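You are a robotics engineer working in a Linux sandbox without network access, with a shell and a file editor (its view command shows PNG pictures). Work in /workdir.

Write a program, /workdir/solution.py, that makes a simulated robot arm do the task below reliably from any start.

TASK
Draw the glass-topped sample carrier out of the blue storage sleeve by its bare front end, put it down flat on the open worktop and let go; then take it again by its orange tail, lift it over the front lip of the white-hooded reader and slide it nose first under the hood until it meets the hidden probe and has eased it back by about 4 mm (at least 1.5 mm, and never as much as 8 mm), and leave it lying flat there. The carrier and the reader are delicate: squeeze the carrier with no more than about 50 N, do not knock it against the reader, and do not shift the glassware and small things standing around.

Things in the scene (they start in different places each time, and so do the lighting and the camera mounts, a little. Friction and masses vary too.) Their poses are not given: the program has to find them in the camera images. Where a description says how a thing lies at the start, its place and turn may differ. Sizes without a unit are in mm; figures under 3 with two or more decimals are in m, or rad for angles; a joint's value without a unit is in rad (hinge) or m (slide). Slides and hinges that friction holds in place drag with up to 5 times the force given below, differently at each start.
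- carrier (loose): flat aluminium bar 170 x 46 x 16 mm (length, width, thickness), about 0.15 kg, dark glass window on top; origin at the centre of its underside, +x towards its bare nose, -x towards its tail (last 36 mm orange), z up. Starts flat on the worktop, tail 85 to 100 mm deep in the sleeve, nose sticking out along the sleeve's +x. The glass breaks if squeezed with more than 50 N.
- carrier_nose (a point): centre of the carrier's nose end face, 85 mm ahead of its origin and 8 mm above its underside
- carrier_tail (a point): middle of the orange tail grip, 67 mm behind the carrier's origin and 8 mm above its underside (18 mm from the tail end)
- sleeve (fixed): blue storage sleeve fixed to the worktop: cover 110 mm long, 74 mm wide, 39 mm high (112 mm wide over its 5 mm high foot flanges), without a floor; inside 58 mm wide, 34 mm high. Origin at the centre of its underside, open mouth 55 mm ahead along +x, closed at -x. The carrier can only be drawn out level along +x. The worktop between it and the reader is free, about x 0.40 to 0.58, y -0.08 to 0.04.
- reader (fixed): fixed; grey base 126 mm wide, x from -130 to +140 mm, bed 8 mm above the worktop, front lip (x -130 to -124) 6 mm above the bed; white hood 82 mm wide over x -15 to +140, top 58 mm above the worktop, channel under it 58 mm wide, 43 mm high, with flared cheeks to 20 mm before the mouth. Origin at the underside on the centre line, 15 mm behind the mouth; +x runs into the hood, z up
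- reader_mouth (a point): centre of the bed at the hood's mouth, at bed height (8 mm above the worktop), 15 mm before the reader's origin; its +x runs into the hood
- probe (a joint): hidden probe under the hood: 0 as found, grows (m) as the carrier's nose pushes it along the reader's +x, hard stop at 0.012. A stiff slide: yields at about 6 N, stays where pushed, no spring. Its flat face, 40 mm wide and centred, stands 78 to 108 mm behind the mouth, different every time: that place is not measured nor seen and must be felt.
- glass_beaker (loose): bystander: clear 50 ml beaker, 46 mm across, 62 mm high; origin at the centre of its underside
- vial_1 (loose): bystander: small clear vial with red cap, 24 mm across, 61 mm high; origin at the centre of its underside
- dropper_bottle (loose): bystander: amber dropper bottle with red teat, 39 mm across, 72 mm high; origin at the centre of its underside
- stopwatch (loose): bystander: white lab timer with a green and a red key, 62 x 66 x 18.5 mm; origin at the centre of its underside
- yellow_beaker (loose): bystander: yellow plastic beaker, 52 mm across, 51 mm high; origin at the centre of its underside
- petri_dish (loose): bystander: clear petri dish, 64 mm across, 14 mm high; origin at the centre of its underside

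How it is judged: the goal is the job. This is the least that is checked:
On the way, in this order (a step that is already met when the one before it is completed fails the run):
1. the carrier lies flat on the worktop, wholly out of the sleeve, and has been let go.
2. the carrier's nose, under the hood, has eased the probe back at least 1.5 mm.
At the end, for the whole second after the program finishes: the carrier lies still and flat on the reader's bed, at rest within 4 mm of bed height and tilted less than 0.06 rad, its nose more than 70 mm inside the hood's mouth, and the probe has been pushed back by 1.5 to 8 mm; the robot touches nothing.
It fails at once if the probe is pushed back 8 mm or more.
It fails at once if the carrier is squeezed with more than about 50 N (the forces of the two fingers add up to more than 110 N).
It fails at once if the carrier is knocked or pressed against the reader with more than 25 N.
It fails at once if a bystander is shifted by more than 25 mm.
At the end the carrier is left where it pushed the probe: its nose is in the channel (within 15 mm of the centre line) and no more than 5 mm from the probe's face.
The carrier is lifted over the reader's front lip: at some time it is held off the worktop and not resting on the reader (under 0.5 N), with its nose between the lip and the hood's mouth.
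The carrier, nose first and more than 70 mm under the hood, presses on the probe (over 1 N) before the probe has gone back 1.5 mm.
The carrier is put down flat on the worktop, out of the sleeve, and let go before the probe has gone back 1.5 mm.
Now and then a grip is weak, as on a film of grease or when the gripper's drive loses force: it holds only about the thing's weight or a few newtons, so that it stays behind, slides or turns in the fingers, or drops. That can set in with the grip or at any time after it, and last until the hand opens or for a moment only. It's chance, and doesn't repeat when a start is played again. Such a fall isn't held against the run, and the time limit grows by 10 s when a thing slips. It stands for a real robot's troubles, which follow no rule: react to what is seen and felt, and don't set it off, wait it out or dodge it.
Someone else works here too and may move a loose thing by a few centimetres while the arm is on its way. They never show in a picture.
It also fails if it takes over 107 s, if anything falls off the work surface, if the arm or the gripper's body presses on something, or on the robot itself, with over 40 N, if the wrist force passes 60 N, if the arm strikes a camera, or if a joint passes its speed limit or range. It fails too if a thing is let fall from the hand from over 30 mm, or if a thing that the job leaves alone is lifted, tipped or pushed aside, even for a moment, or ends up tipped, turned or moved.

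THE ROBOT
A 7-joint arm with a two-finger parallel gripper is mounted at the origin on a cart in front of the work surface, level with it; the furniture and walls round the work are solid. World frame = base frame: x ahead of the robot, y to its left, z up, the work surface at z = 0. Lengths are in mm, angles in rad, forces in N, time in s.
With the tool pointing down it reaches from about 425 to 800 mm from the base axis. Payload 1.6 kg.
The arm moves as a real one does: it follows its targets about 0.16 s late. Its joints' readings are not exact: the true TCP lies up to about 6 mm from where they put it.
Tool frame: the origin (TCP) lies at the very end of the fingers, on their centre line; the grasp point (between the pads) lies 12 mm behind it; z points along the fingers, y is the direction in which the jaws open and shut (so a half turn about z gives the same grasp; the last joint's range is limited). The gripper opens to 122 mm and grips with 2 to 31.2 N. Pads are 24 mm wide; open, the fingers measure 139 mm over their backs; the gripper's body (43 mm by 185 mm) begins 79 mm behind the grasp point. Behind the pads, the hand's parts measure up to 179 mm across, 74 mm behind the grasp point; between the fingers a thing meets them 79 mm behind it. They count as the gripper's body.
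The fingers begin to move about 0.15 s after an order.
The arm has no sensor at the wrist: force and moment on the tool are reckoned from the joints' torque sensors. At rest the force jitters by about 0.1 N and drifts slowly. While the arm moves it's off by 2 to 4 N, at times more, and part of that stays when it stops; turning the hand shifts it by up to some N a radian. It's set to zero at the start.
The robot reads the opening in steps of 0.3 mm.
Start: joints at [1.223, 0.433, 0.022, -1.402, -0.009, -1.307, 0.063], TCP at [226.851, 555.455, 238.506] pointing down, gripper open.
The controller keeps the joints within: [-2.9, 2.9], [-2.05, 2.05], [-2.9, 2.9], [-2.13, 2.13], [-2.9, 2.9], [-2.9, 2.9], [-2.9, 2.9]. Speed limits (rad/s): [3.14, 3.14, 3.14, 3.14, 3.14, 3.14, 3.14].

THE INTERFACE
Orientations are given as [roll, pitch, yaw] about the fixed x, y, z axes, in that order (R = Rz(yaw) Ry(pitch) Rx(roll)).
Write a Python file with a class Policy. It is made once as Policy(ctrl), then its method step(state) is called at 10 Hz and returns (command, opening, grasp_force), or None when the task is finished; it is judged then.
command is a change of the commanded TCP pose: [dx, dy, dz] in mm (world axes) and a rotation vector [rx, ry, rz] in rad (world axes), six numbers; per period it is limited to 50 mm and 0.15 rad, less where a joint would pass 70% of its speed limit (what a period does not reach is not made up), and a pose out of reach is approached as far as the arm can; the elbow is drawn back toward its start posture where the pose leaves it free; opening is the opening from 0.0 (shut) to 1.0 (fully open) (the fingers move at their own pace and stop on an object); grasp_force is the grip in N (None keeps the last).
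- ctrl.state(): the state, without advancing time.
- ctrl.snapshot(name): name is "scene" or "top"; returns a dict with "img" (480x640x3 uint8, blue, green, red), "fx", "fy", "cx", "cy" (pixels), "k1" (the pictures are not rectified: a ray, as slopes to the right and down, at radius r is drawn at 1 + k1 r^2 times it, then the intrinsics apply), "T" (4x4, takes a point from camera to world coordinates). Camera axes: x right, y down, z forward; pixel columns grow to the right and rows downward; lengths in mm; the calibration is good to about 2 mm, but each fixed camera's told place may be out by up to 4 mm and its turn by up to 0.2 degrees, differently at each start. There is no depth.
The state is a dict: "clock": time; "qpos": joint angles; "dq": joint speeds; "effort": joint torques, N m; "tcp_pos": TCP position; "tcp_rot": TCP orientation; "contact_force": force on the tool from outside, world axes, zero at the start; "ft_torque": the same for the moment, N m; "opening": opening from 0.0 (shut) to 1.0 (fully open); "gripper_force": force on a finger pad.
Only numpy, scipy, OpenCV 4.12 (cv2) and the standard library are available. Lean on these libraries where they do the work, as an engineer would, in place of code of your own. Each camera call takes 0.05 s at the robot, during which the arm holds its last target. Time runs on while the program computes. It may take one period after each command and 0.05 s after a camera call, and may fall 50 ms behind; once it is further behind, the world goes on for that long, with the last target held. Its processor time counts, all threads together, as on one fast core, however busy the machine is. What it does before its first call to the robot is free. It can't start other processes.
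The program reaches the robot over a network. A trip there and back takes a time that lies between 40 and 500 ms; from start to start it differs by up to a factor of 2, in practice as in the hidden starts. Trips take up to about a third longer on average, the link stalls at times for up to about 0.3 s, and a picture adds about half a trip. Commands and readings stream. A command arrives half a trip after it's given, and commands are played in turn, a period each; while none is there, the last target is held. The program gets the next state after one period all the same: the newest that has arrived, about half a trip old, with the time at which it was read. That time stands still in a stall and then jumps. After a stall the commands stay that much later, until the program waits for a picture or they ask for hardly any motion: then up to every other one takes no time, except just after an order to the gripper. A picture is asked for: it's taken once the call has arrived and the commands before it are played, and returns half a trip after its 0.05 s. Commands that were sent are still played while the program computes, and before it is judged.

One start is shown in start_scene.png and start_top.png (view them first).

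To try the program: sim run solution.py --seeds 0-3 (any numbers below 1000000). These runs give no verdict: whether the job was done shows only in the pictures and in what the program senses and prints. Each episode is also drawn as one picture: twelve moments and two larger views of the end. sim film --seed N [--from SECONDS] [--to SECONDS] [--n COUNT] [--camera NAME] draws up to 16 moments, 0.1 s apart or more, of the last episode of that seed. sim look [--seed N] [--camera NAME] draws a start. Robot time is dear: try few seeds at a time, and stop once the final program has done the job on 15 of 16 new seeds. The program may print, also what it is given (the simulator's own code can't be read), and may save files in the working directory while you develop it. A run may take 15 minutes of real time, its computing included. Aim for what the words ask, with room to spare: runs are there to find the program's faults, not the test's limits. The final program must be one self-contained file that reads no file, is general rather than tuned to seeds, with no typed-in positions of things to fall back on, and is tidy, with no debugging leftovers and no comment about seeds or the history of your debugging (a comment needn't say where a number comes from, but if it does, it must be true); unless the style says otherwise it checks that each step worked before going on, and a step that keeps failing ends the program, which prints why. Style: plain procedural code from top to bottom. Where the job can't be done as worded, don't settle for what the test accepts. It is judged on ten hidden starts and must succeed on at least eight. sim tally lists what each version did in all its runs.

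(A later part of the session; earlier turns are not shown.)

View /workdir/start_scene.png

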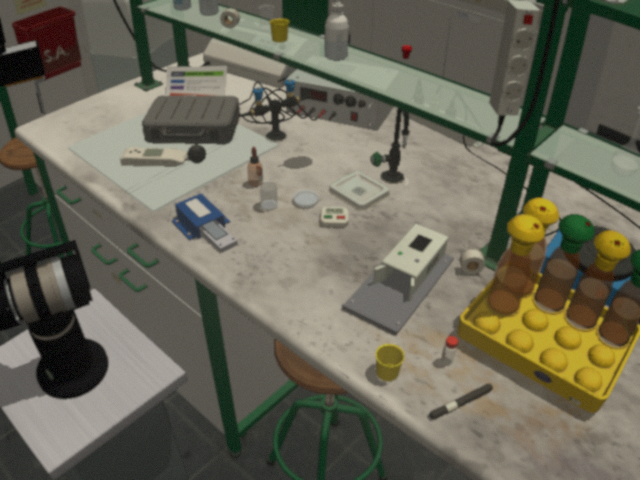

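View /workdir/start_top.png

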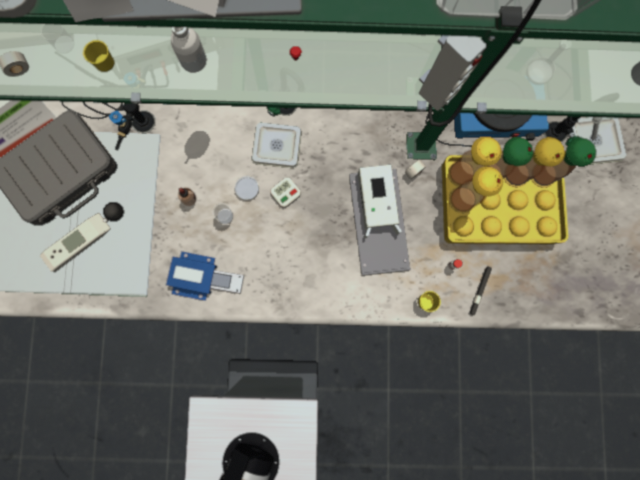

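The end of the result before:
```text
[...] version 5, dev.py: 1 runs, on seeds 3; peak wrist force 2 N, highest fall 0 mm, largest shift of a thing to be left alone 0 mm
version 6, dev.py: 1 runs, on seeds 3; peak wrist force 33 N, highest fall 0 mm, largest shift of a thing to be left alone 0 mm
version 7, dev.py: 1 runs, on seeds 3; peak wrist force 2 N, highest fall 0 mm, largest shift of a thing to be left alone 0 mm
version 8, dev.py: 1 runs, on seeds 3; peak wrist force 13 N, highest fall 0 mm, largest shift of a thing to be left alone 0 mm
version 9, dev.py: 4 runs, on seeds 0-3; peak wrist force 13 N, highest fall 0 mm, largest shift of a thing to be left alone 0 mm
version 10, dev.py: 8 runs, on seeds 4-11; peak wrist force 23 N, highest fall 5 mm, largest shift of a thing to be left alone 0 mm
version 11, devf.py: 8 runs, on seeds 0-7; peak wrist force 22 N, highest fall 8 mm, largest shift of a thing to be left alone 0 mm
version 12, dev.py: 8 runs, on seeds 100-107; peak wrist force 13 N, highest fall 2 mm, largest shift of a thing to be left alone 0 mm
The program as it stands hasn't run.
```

```bash
cd /workdir && ls r | tail -50; cat harness.py; cat show.py | head -40
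```

View /workdir/start_top.png

```text
3257_1580.pkl
3276_1302.pkl
3348_1570.pkl
3361_1566.pkl
3403_1249.pkl
3448_1205.pkl
3455_1498.pkl
3644_1421.pkl


# ---- development logging
import pickle as _pk, os as _os, sys as _sys, traceback as _tb, time as _tm
np.set_printoptions(precision=2,suppress=True,linewidth=200)
_L=dict(log=[],fits=[],shots=[],out=[]);_B=[]
_print=print
def print(*a):
    t=_B[0].state['clock'];_L['out'].append((t,a));_print('%.1f'%t,*a)
def _wrap(name):
    f=globals()[name]
    def g(bot,views,*a):
        t=_tm.process_time();r=None
        try: r=f(bot,views,*a)
        finally:
            _L['fits'].append(dict(name=name,shot=len(_L['shots']),args=a,res=r,state=bot.state,shift=bot.shift,twist=bot.twist,cameras=bot.cameras,sleeve=bot.sleeve,reader=bot.reader,cpu=_tm.process_time()-t))
        return r
    globals()[name]=g
for _n in('find_lying','find_held','calibrate_hand'):_wrap(_n)
class _C:
    def __init__(s,c):s.c=c
    def state(s):return s.c.state()
    def snapshot(s,n):
        r=s.c.snapshot(n);_L['shots'].append(r);return r
_P=Policy
class Policy(_P):
    def __init__(s,c):
        _P.__init__(s,_C(c));_B.append(s.bot)
    def step(s,st):
        try:r=_P.step(s,st)
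        except Exception: _print(_tb.format_exc());r=None
        g=s.job;tag=[]
        while g is not None and getattr(g,'gi_frame',None):tag.append(g.gi_code.co_name);g=g.gi_yieldfrom
        _L['log'].append(dict(st,target=s.bot.target.copy(),tag='/'.join(tag[1:]),gap=s.bot.gap))
        if r is None or (st['clock']>105 and len(_L['log'])%20==0):
            k='%d_%d'%tuple(abs(_L['shots'][0]['T'][:2,3])*10)
            _pk.dump(_L,open('/workdir/r/%s.pkl'%k,'wb'));_print('log',k)
        return r
import sys,pickle,glob,os,lib,solution as S
from solution import *
np.set_printoptions(precision=2,suppress=True,linewidth=200)
sys.modules['program']=S
def get(k): return pickle.load(open('r/%s.pkl'%k,'rb'))
def mk(L,f):
    b=Policy(None).bot
    for k in('state','shift','twist','cameras','sleeve','reader'):setattr(b,k,f[k])
    return b,[dict(prepare(s),T=T) for s,T in zip(L['shots'][f['shot']-2:f['shot']],b.cameras)]
if __name__=='__main__':
  L=get(sys.argv[1]);o=[];sel=[int(a) for a in sys.argv[2:]]
  for i,f in enumerate(L['fits']):
    b,V=mk(L,f)
    if f['name']=='calibrate_hand':
        print(i,'%.1f'%b.state['clock'],'calib',b.shift[:3,3],'%.3f'%coords(b.twist)[5],support(V,HAND_EDGES,hand(b),[(hand(b),WRIST_BOXES)]).T.ravel(),'cpu %.2f'%f['cpu']);continue
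    r=f['res'] if f['res'] is not None else f['args'][0]
    p=hand(b)@r if f['name']=='find_held' else r
    print(i,'%.1f'%b.state['clock'],f['name'],'' if f['res'] is not None else 'NONE','inhand',coords(relative(hand(b),p)),'rd',nose_in_reader(b,p),support(V,CARRIER_EDGES,p,blockers_now(b)).T.ravel(),'%.2f'%borne_out(V,p,blockers_now(b),6 if f['name']=='find_held' else 24),'cpu %.2f'%f['cpu'])
    if not sel or i in sel:
      for v in V:
        im=lib.overlay(S,v,CARRIER_EDGES,p,blockers_now(b),apply(p,[0,0,10]),4,55,42);cv2.putText(im,str(i),(5,20),0,.7,(0,255,255),2);o.append(im)
  while len(o)%4:o.append(o[0]*0)
  cv2.imwrite('t.png',lib.grid(o,4))
```

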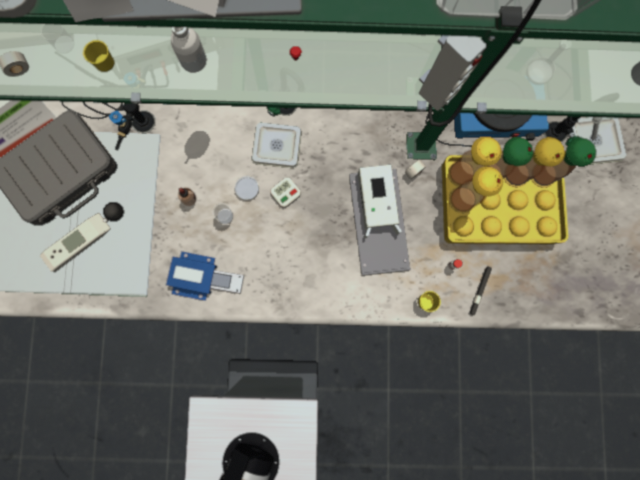

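```bash
cd /workdir && cat > t20.py <<'E'
import glob,os
from show import *
for p in sorted(glob.glob('r/*.pkl')):
    L=get(os.path.basename(p)[:-4]);f=L['fits'][-1];R=f['reader']
    def rad(d,s,y): 
        h=R@MOUTH@frame(d,s,0,yaw=y)@frame(-153);return h[:2,3]
    print(coords(R)[[0,1,5]],'straight',rad(-117,0,0),'%.0f'%np.linalg.norm(rad(-117,0,0)),
      ' '.join('%.0f'%np.linalg.norm(rad(*a)) for a in[(-120,70,-1.5),(-125,40,-1.4),(-125,0,-1.4),(-125,-20,-1.4),(-100,-20,-1.2),(-52,10,-.9),(-43,5,-.5),(-34,0,-.15)]),
      'min r so far %.0f'%min(np.hypot(*l['tcp_pos'][:2]) for l in L['log']),'max q4 %.2f'%max(abs(l['qpos'][3]) for l in L['log']))
E
python3 t20.py
```

```text
[ 600.51 -305.19   -0.23] straight [ 322.73 -241.42] 403 511 488 488 489 485 493 469 474 min r so far 473 max q4 2.03
[ 565.85 -340.04   -0.14] straight [ 283.6  -300.56] 413 463 447 454 460 458 464 453 470 min r so far 421 max q4 2.06
[ 596.69 -248.57   -0.04] straight [ 311.88 -237.92] 392 460 441 446 450 447 454 439 453 min r so far 447 max q4 2.08
[ 535.4  -236.45   -0.16] straight [ 254.16 -190.31] 318 428 403 401 401 397 405 381 387 min r so far 384 max q4 2.13
[ 535.8  -313.97    0.02] straight [ 250.87 -320.35] 407 396 387 403 412 412 416 418 447 min r so far 415 max q4 2.10
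[ 584.8  -278.46    0.04] straight [ 300.05 -290.25] 417 434 422 434 442 441 445 442 466 min r so far 443 max q4 2.08
[ 580.62 -238.46    0.05] straight [ 295.93 -251.8 ] 389 425 410 419 425 423 429 420 441 min r so far 425 max q4 2.11
[ 624.13 -279.25   -0.11] straight [ 340.97 -246.88] 421 506 486 489 492 489 496 477 487 min r so far 433 max q4 2.05
```

```bash
cd /workdir && sim run solution.py --seeds 200-207
```

```text
seed 200: ran (59.48 s, 1.41 s of it while the program computed)
  peaks (forces smoothed over 0.04 s; joint_speed as a share of its limit): {'wrist_N': 12.53, 'joint_speed': 0.34}
  printed:
    probe met 80.2 mm in and pushed back 4.1 mm
    done: the carrier lies on the bed, 82.3 mm in
seed 201: ran (61.03 s, 1.57 s of it while the program computed)
  peaks (forces smoothed over 0.04 s; joint_speed as a share of its limit): {'wrist_N': 12.51, 'joint_speed': 0.5}
  printed:
    probe met 83.3 mm in and pushed back 4.1 mm
    done: the carrier lies on the bed, 86.9 mm in
seed 202: ran (64.32 s, 0.53 s of it while the program computed)
  peaks (forces smoothed over 0.04 s; joint_speed as a share of its limit): {'wrist_N': 10.51, 'joint_speed': 0.46}
  printed:
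    probe met 94.3 mm in and pushed back 4.3 mm
    done: the carrier lies on the bed, 96.7 mm in
seed 203: ran (67.91 s, 1.32 s of it while the program computed)
  peaks (forces smoothed over 0.04 s; joint_speed as a share of its limit): {'wrist_N': 12.4, 'joint_speed': 0.37}
  printed:
    probe met 101.3 mm in and pushed back 3.9 mm
    done: the carrier lies on the bed, 103.8 mm in
seed 204: ran (71.27 s, 0.67 s of it while the program computed)
  peaks (forces smoothed over 0.04 s; joint_speed as a share of its limit): {'wrist_N': 12.5, 'joint_speed': 0.37}
  printed:
    the carrier did not come clear of the sleeve; taking it again
    probe met 83.1 mm in and pushed back 3.6 mm
    done: the carrier lies on the bed, 85.4 mm in
seed 205: ran (88.23 s, 1.82 s of it while the program computed)
  peaks (forces smoothed over 0.04 s; joint_speed as a share of its limit): {'wrist_N': 12.49, 'joint_speed': 0.37}
  printed:
    the carrier slipped or met something; setting it down
    the carrier slipped or met something; setting it down
    probe met 92.2 mm in and pushed back 4.4 mm
    done: the carrier lies on the bed, 95.1 mm in
seed 206: ran (64.78 s, 0.83 s of it while the program computed)
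  peaks (forces smoothed over 0.04 s; joint_speed as a share of its limit): {'wrist_N': 12.61, 'joint_speed': 0.39}
  printed:
    probe met 104.5 mm in and pushed back 4.3 mm
    done: the carrier lies on the bed, 108.5 mm in
seed 207: ran (62.8 s, 1.24 s of it while the program computed)
  peaks (forces smoothed over 0.04 s; joint_speed as a share of its limit): {'wrist_N': 12.43, 'joint_speed': 0.34}
  printed:
    probe met 95.4 mm in and pushed back 3.9 mm
    done: the carrier lies on the bed, 98.2 mm in
seed 200 drawn, picture: /workdir/pics/film_81_200.png
seed 201 drawn, picture: /workdir/pics/film_81_201.png
seed 202 drawn, picture: /workdir/pics/film_81_202.png
seed 203 drawn, picture: /workdir/pics/film_81_203.png
seed 204 drawn, picture: /workdir/pics/film_81_204.png
seed 205 drawn, picture: /workdir/pics/film_81_205.png
seed 206 drawn, picture: /workdir/pics/film_81_206.png
seed 207 drawn, picture: /workdir/pics/film_81_207.png
8 run
```

View /workdir/pics/film_81_205.png

View /workdir/pics/film_81_204.png

```bash
cd /workdir && sim tally | tail -2
```

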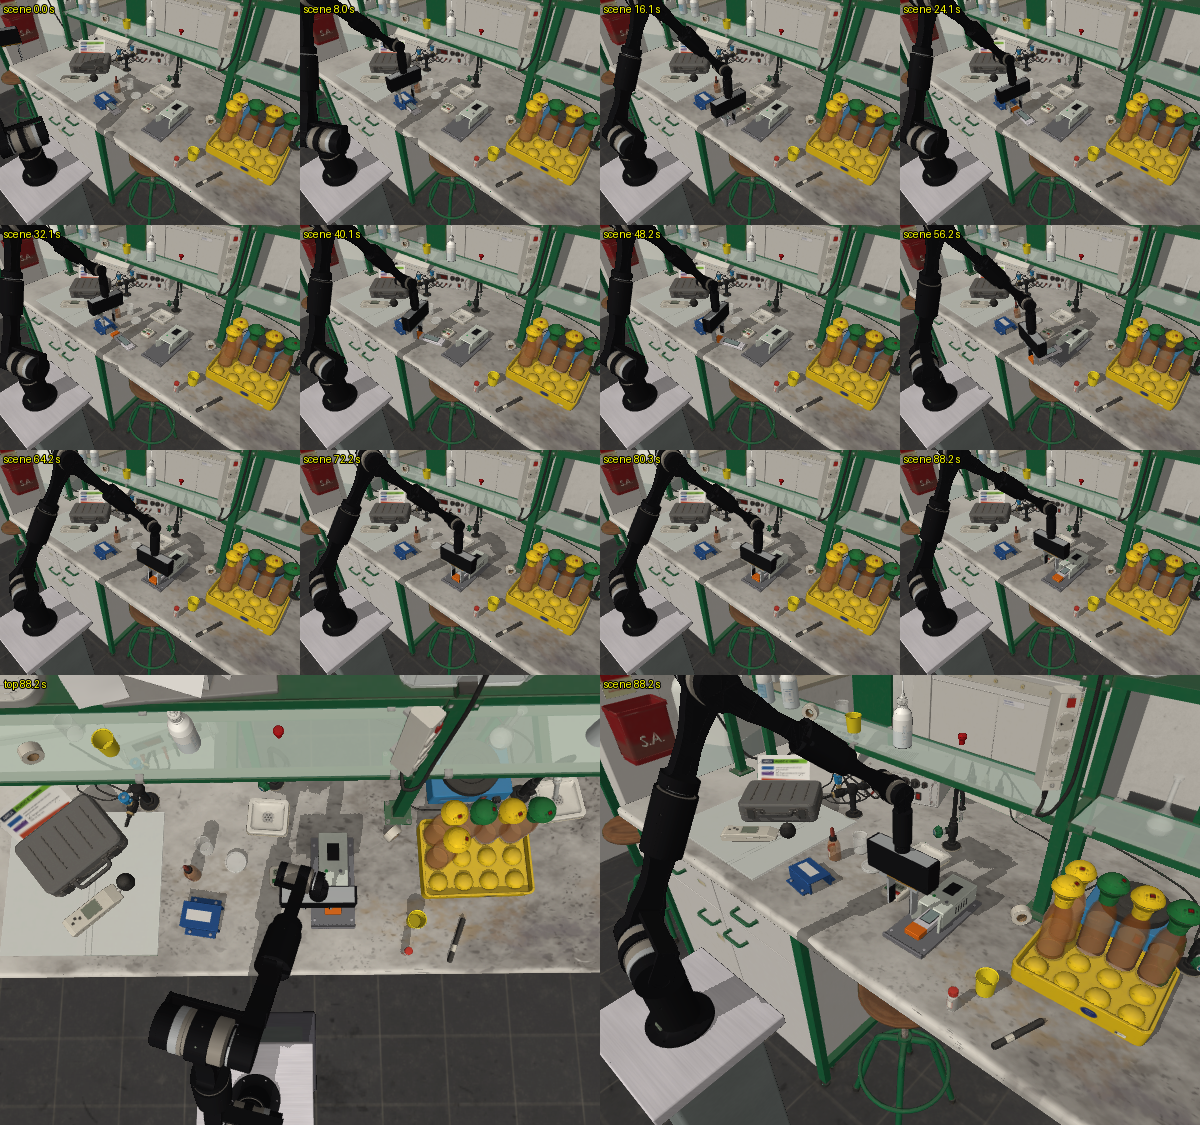

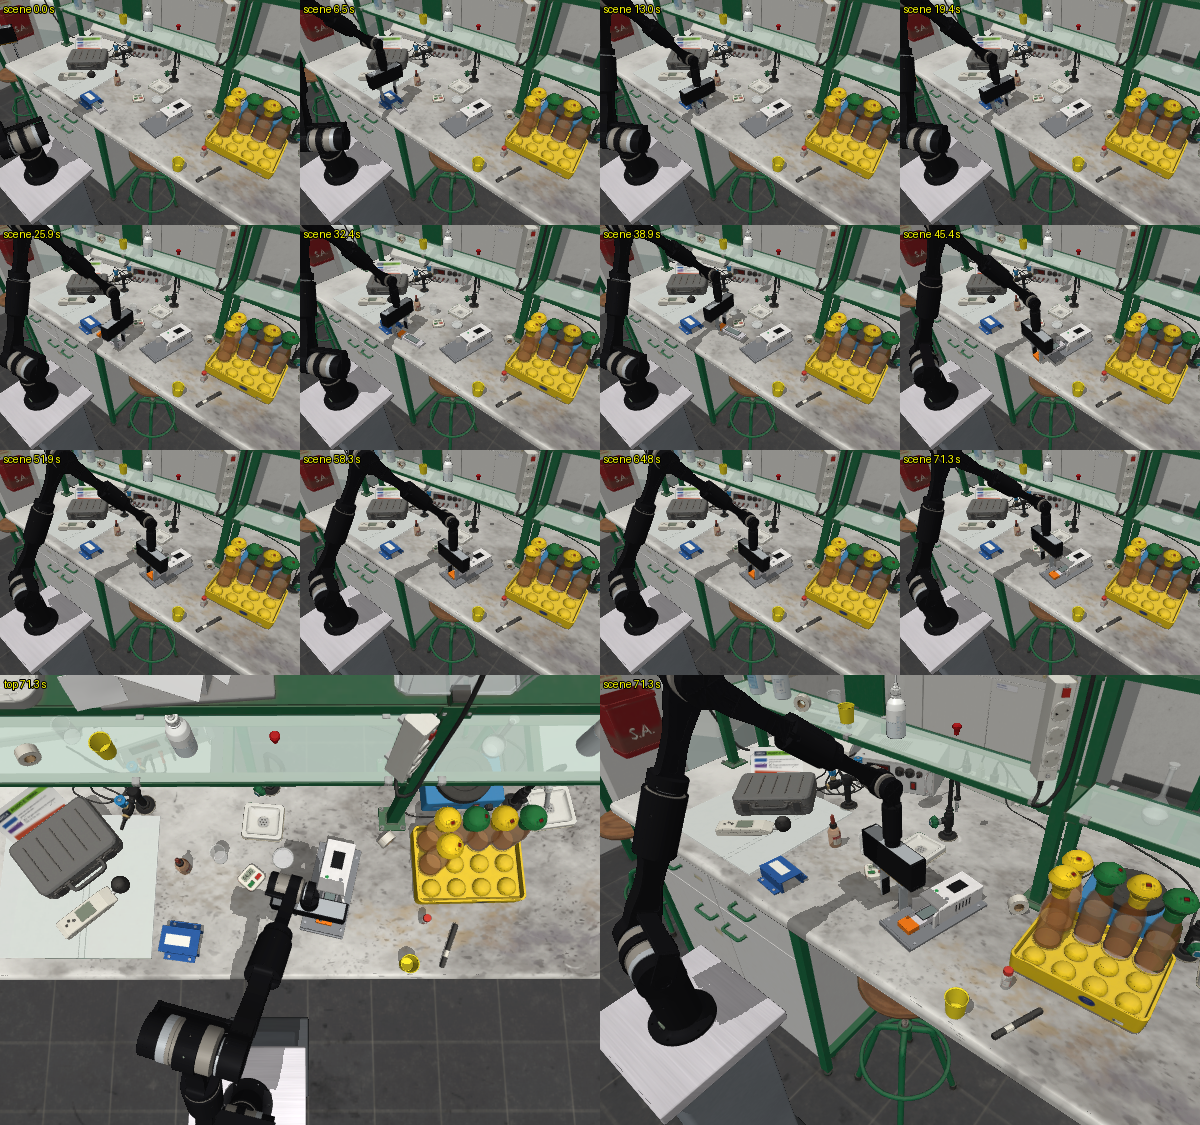

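```text
version 12, dev.py: 8 runs, on seeds 100-107; peak wrist force 13 N, highest fall 2 mm, largest shift of a thing to be left alone 0 mm
version 13, solution.py as it stands: 8 runs, on seeds 200-207; peak wrist force 13 N, highest fall 0 mm, largest shift of a thing to be left alone 0 mm
```

```bash
cd /workdir && sim run solution.py --seeds 208-215; sim tally | tail -1
```

```text
seed 208: ran (63.08 s, 1.41 s of it while the program computed)
  peaks (forces smoothed over 0.04 s; joint_speed as a share of its limit): {'wrist_N': 12.6, 'joint_speed': 0.35}
  printed:
    probe met 79.8 mm in and pushed back 4.9 mm
    done: the carrier lies on the bed, 83.9 mm in
seed 209: ran (83.77 s, 2.04 s of it while the program computed)
  peaks (forces smoothed over 0.04 s; joint_speed as a share of its limit): {'wrist_N': 12.62, 'joint_speed': 0.33}
  printed:
    the carrier did not come clear of the sleeve; taking it again
    the carrier did not come clear of the sleeve; taking it again
    probe met 80.4 mm in and pushed back 5.3 mm
    done: the carrier lies on the bed, 84.0 mm in
seed 210: ran (66.48 s, 1.26 s of it while the program computed)
  peaks (forces smoothed over 0.04 s; joint_speed as a share of its limit): {'wrist_N': 12.61, 'joint_speed': 0.33}
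  printed:
    probe met 106.8 mm in and pushed back 4.6 mm
    done: the carrier lies on the bed, 110.4 mm in
seed 211: ran (64.18 s, 1.4 s of it while the program computed)
  peaks (forces smoothed over 0.04 s; joint_speed as a share of its limit): {'wrist_N': 11.69, 'joint_speed': 0.47}
  printed:
    probe met 94.2 mm in and pushed back 3.9 mm
    done: the carrier lies on the bed, 96.4 mm in
seed 212: ran (63.88 s, 0.41 s of it while the program computed)
  peaks (forces smoothed over 0.04 s; joint_speed as a share of its limit): {'wrist_N': 12.52, 'joint_speed': 0.44}
  printed:
    probe met 96.3 mm in and pushed back 3.5 mm
    done: the carrier lies on the bed, 99.9 mm in
seed 213: ran (71.63 s, 0.76 s of it while the program computed)
  peaks (forces smoothed over 0.04 s; joint_speed as a share of its limit): {'wrist_N': 12.4, 'joint_speed': 0.39}
  printed:
    the carrier did not come clear of the sleeve; taking it again
    probe met 88.0 mm in and pushed back 4.1 mm
    done: the carrier lies on the bed, 90.9 mm in
seed 214: ran (66.43 s, 0.76 s of it while the program computed)
  peaks (forces smoothed over 0.04 s; joint_speed as a share of its limit): {'wrist_N': 12.47, 'joint_speed': 0.36}
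  printed:
    probe met 108.0 mm in and pushed back 3.5 mm
    done: the carrier lies on the bed, 110.6 mm in
seed 215: ran (59.33 s, 0.34 s of it while the program computed)
  peaks (forces smoothed over 0.04 s; joint_speed as a share of its limit): {'wrist_N': 12.42, 'joint_speed': 0.35}
  printed:
    probe met 85.0 mm in and pushed back 3.7 mm
    done: the carrier lies on the bed, 87.4 mm in
seed 208 drawn, picture: /workdir/pics/film_89_208.png
seed 209 drawn, picture: /workdir/pics/film_89_209.png
seed 210 drawn, picture: /workdir/pics/film_89_210.png
seed 211 drawn, picture: /workdir/pics/film_89_211.png
seed 212 drawn, picture: /workdir/pics/film_89_212.png
seed 213 drawn, picture: /workdir/pics/film_89_213.png
seed 214 drawn, picture: /workdir/pics/film_89_214.png
seed 215 drawn, picture: /workdir/pics/film_89_215.png
8 run
version 13, solution.py as it stands: 16 runs, on seeds 200-215; peak wrist force 13 N, highest fall 0 mm, largest shift of a thing to be left alone 0 mm
```

```bash
cd /workdir && python3 - <<'E'
import cv2,numpy as np,glob
t=[]
for s in range(200,216):
    im=cv2.imread(glob.glob(f'pics/film_*_{s}.png')[0])[835:1015,810:1050]
    im=cv2.resize(im,None,fx=1.6,fy=1.6,interpolation=cv2.INTER_CUBIC);cv2.putText(im,str(s),(5,22),0,.7,(0,255,255),2);t.append(im)
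cv2.imwrite('ends.png',np.vstack([np.hstack(t[i:i+4]) for i in range(0,16,4)]))
E
sim film --seed 209 --from 8 --to 42 --n 16 --camera scene
```

View /workdir/ends.png

```text
picture: /workdir/pics/part_0_209.png
```

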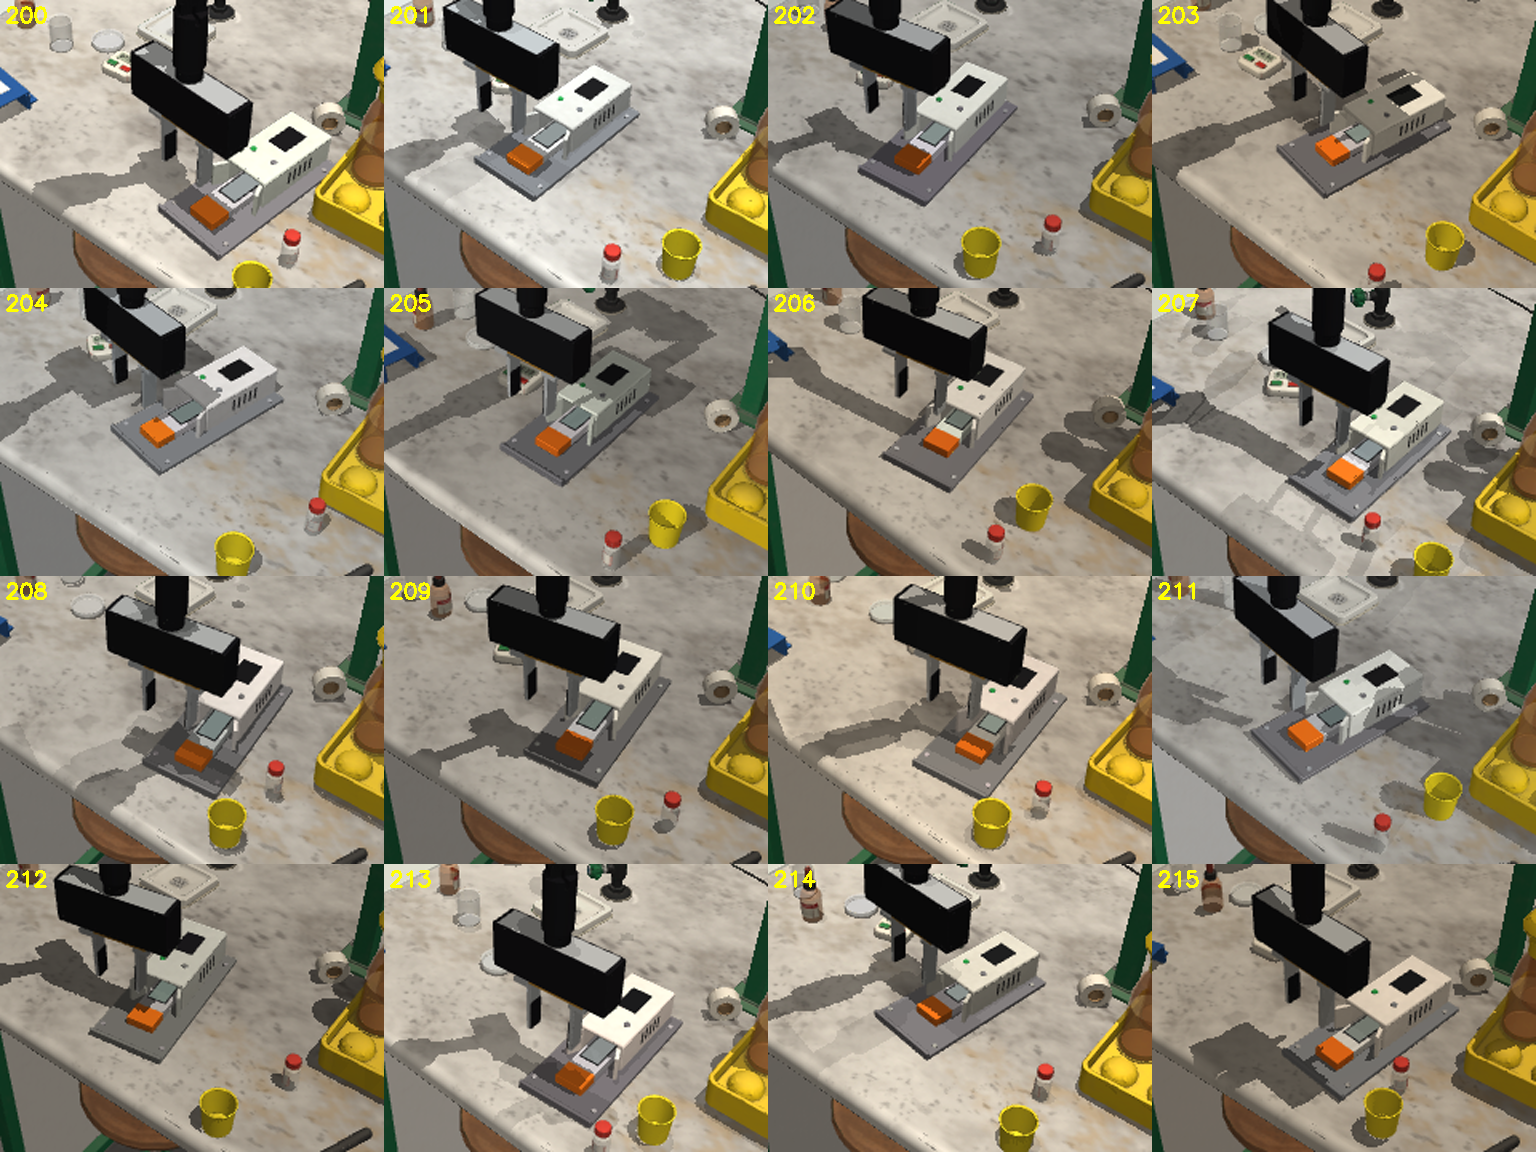

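View /workdir/pics/part_0_209.png

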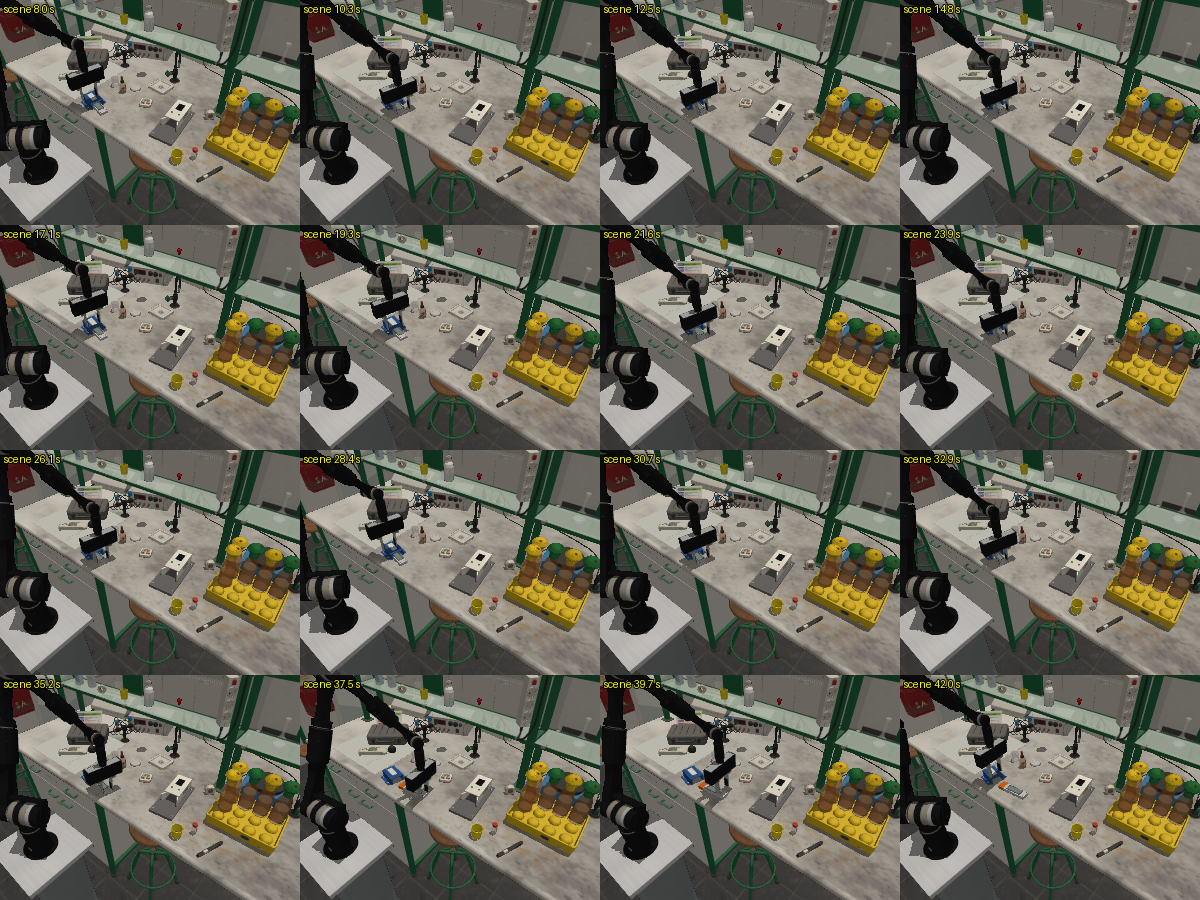

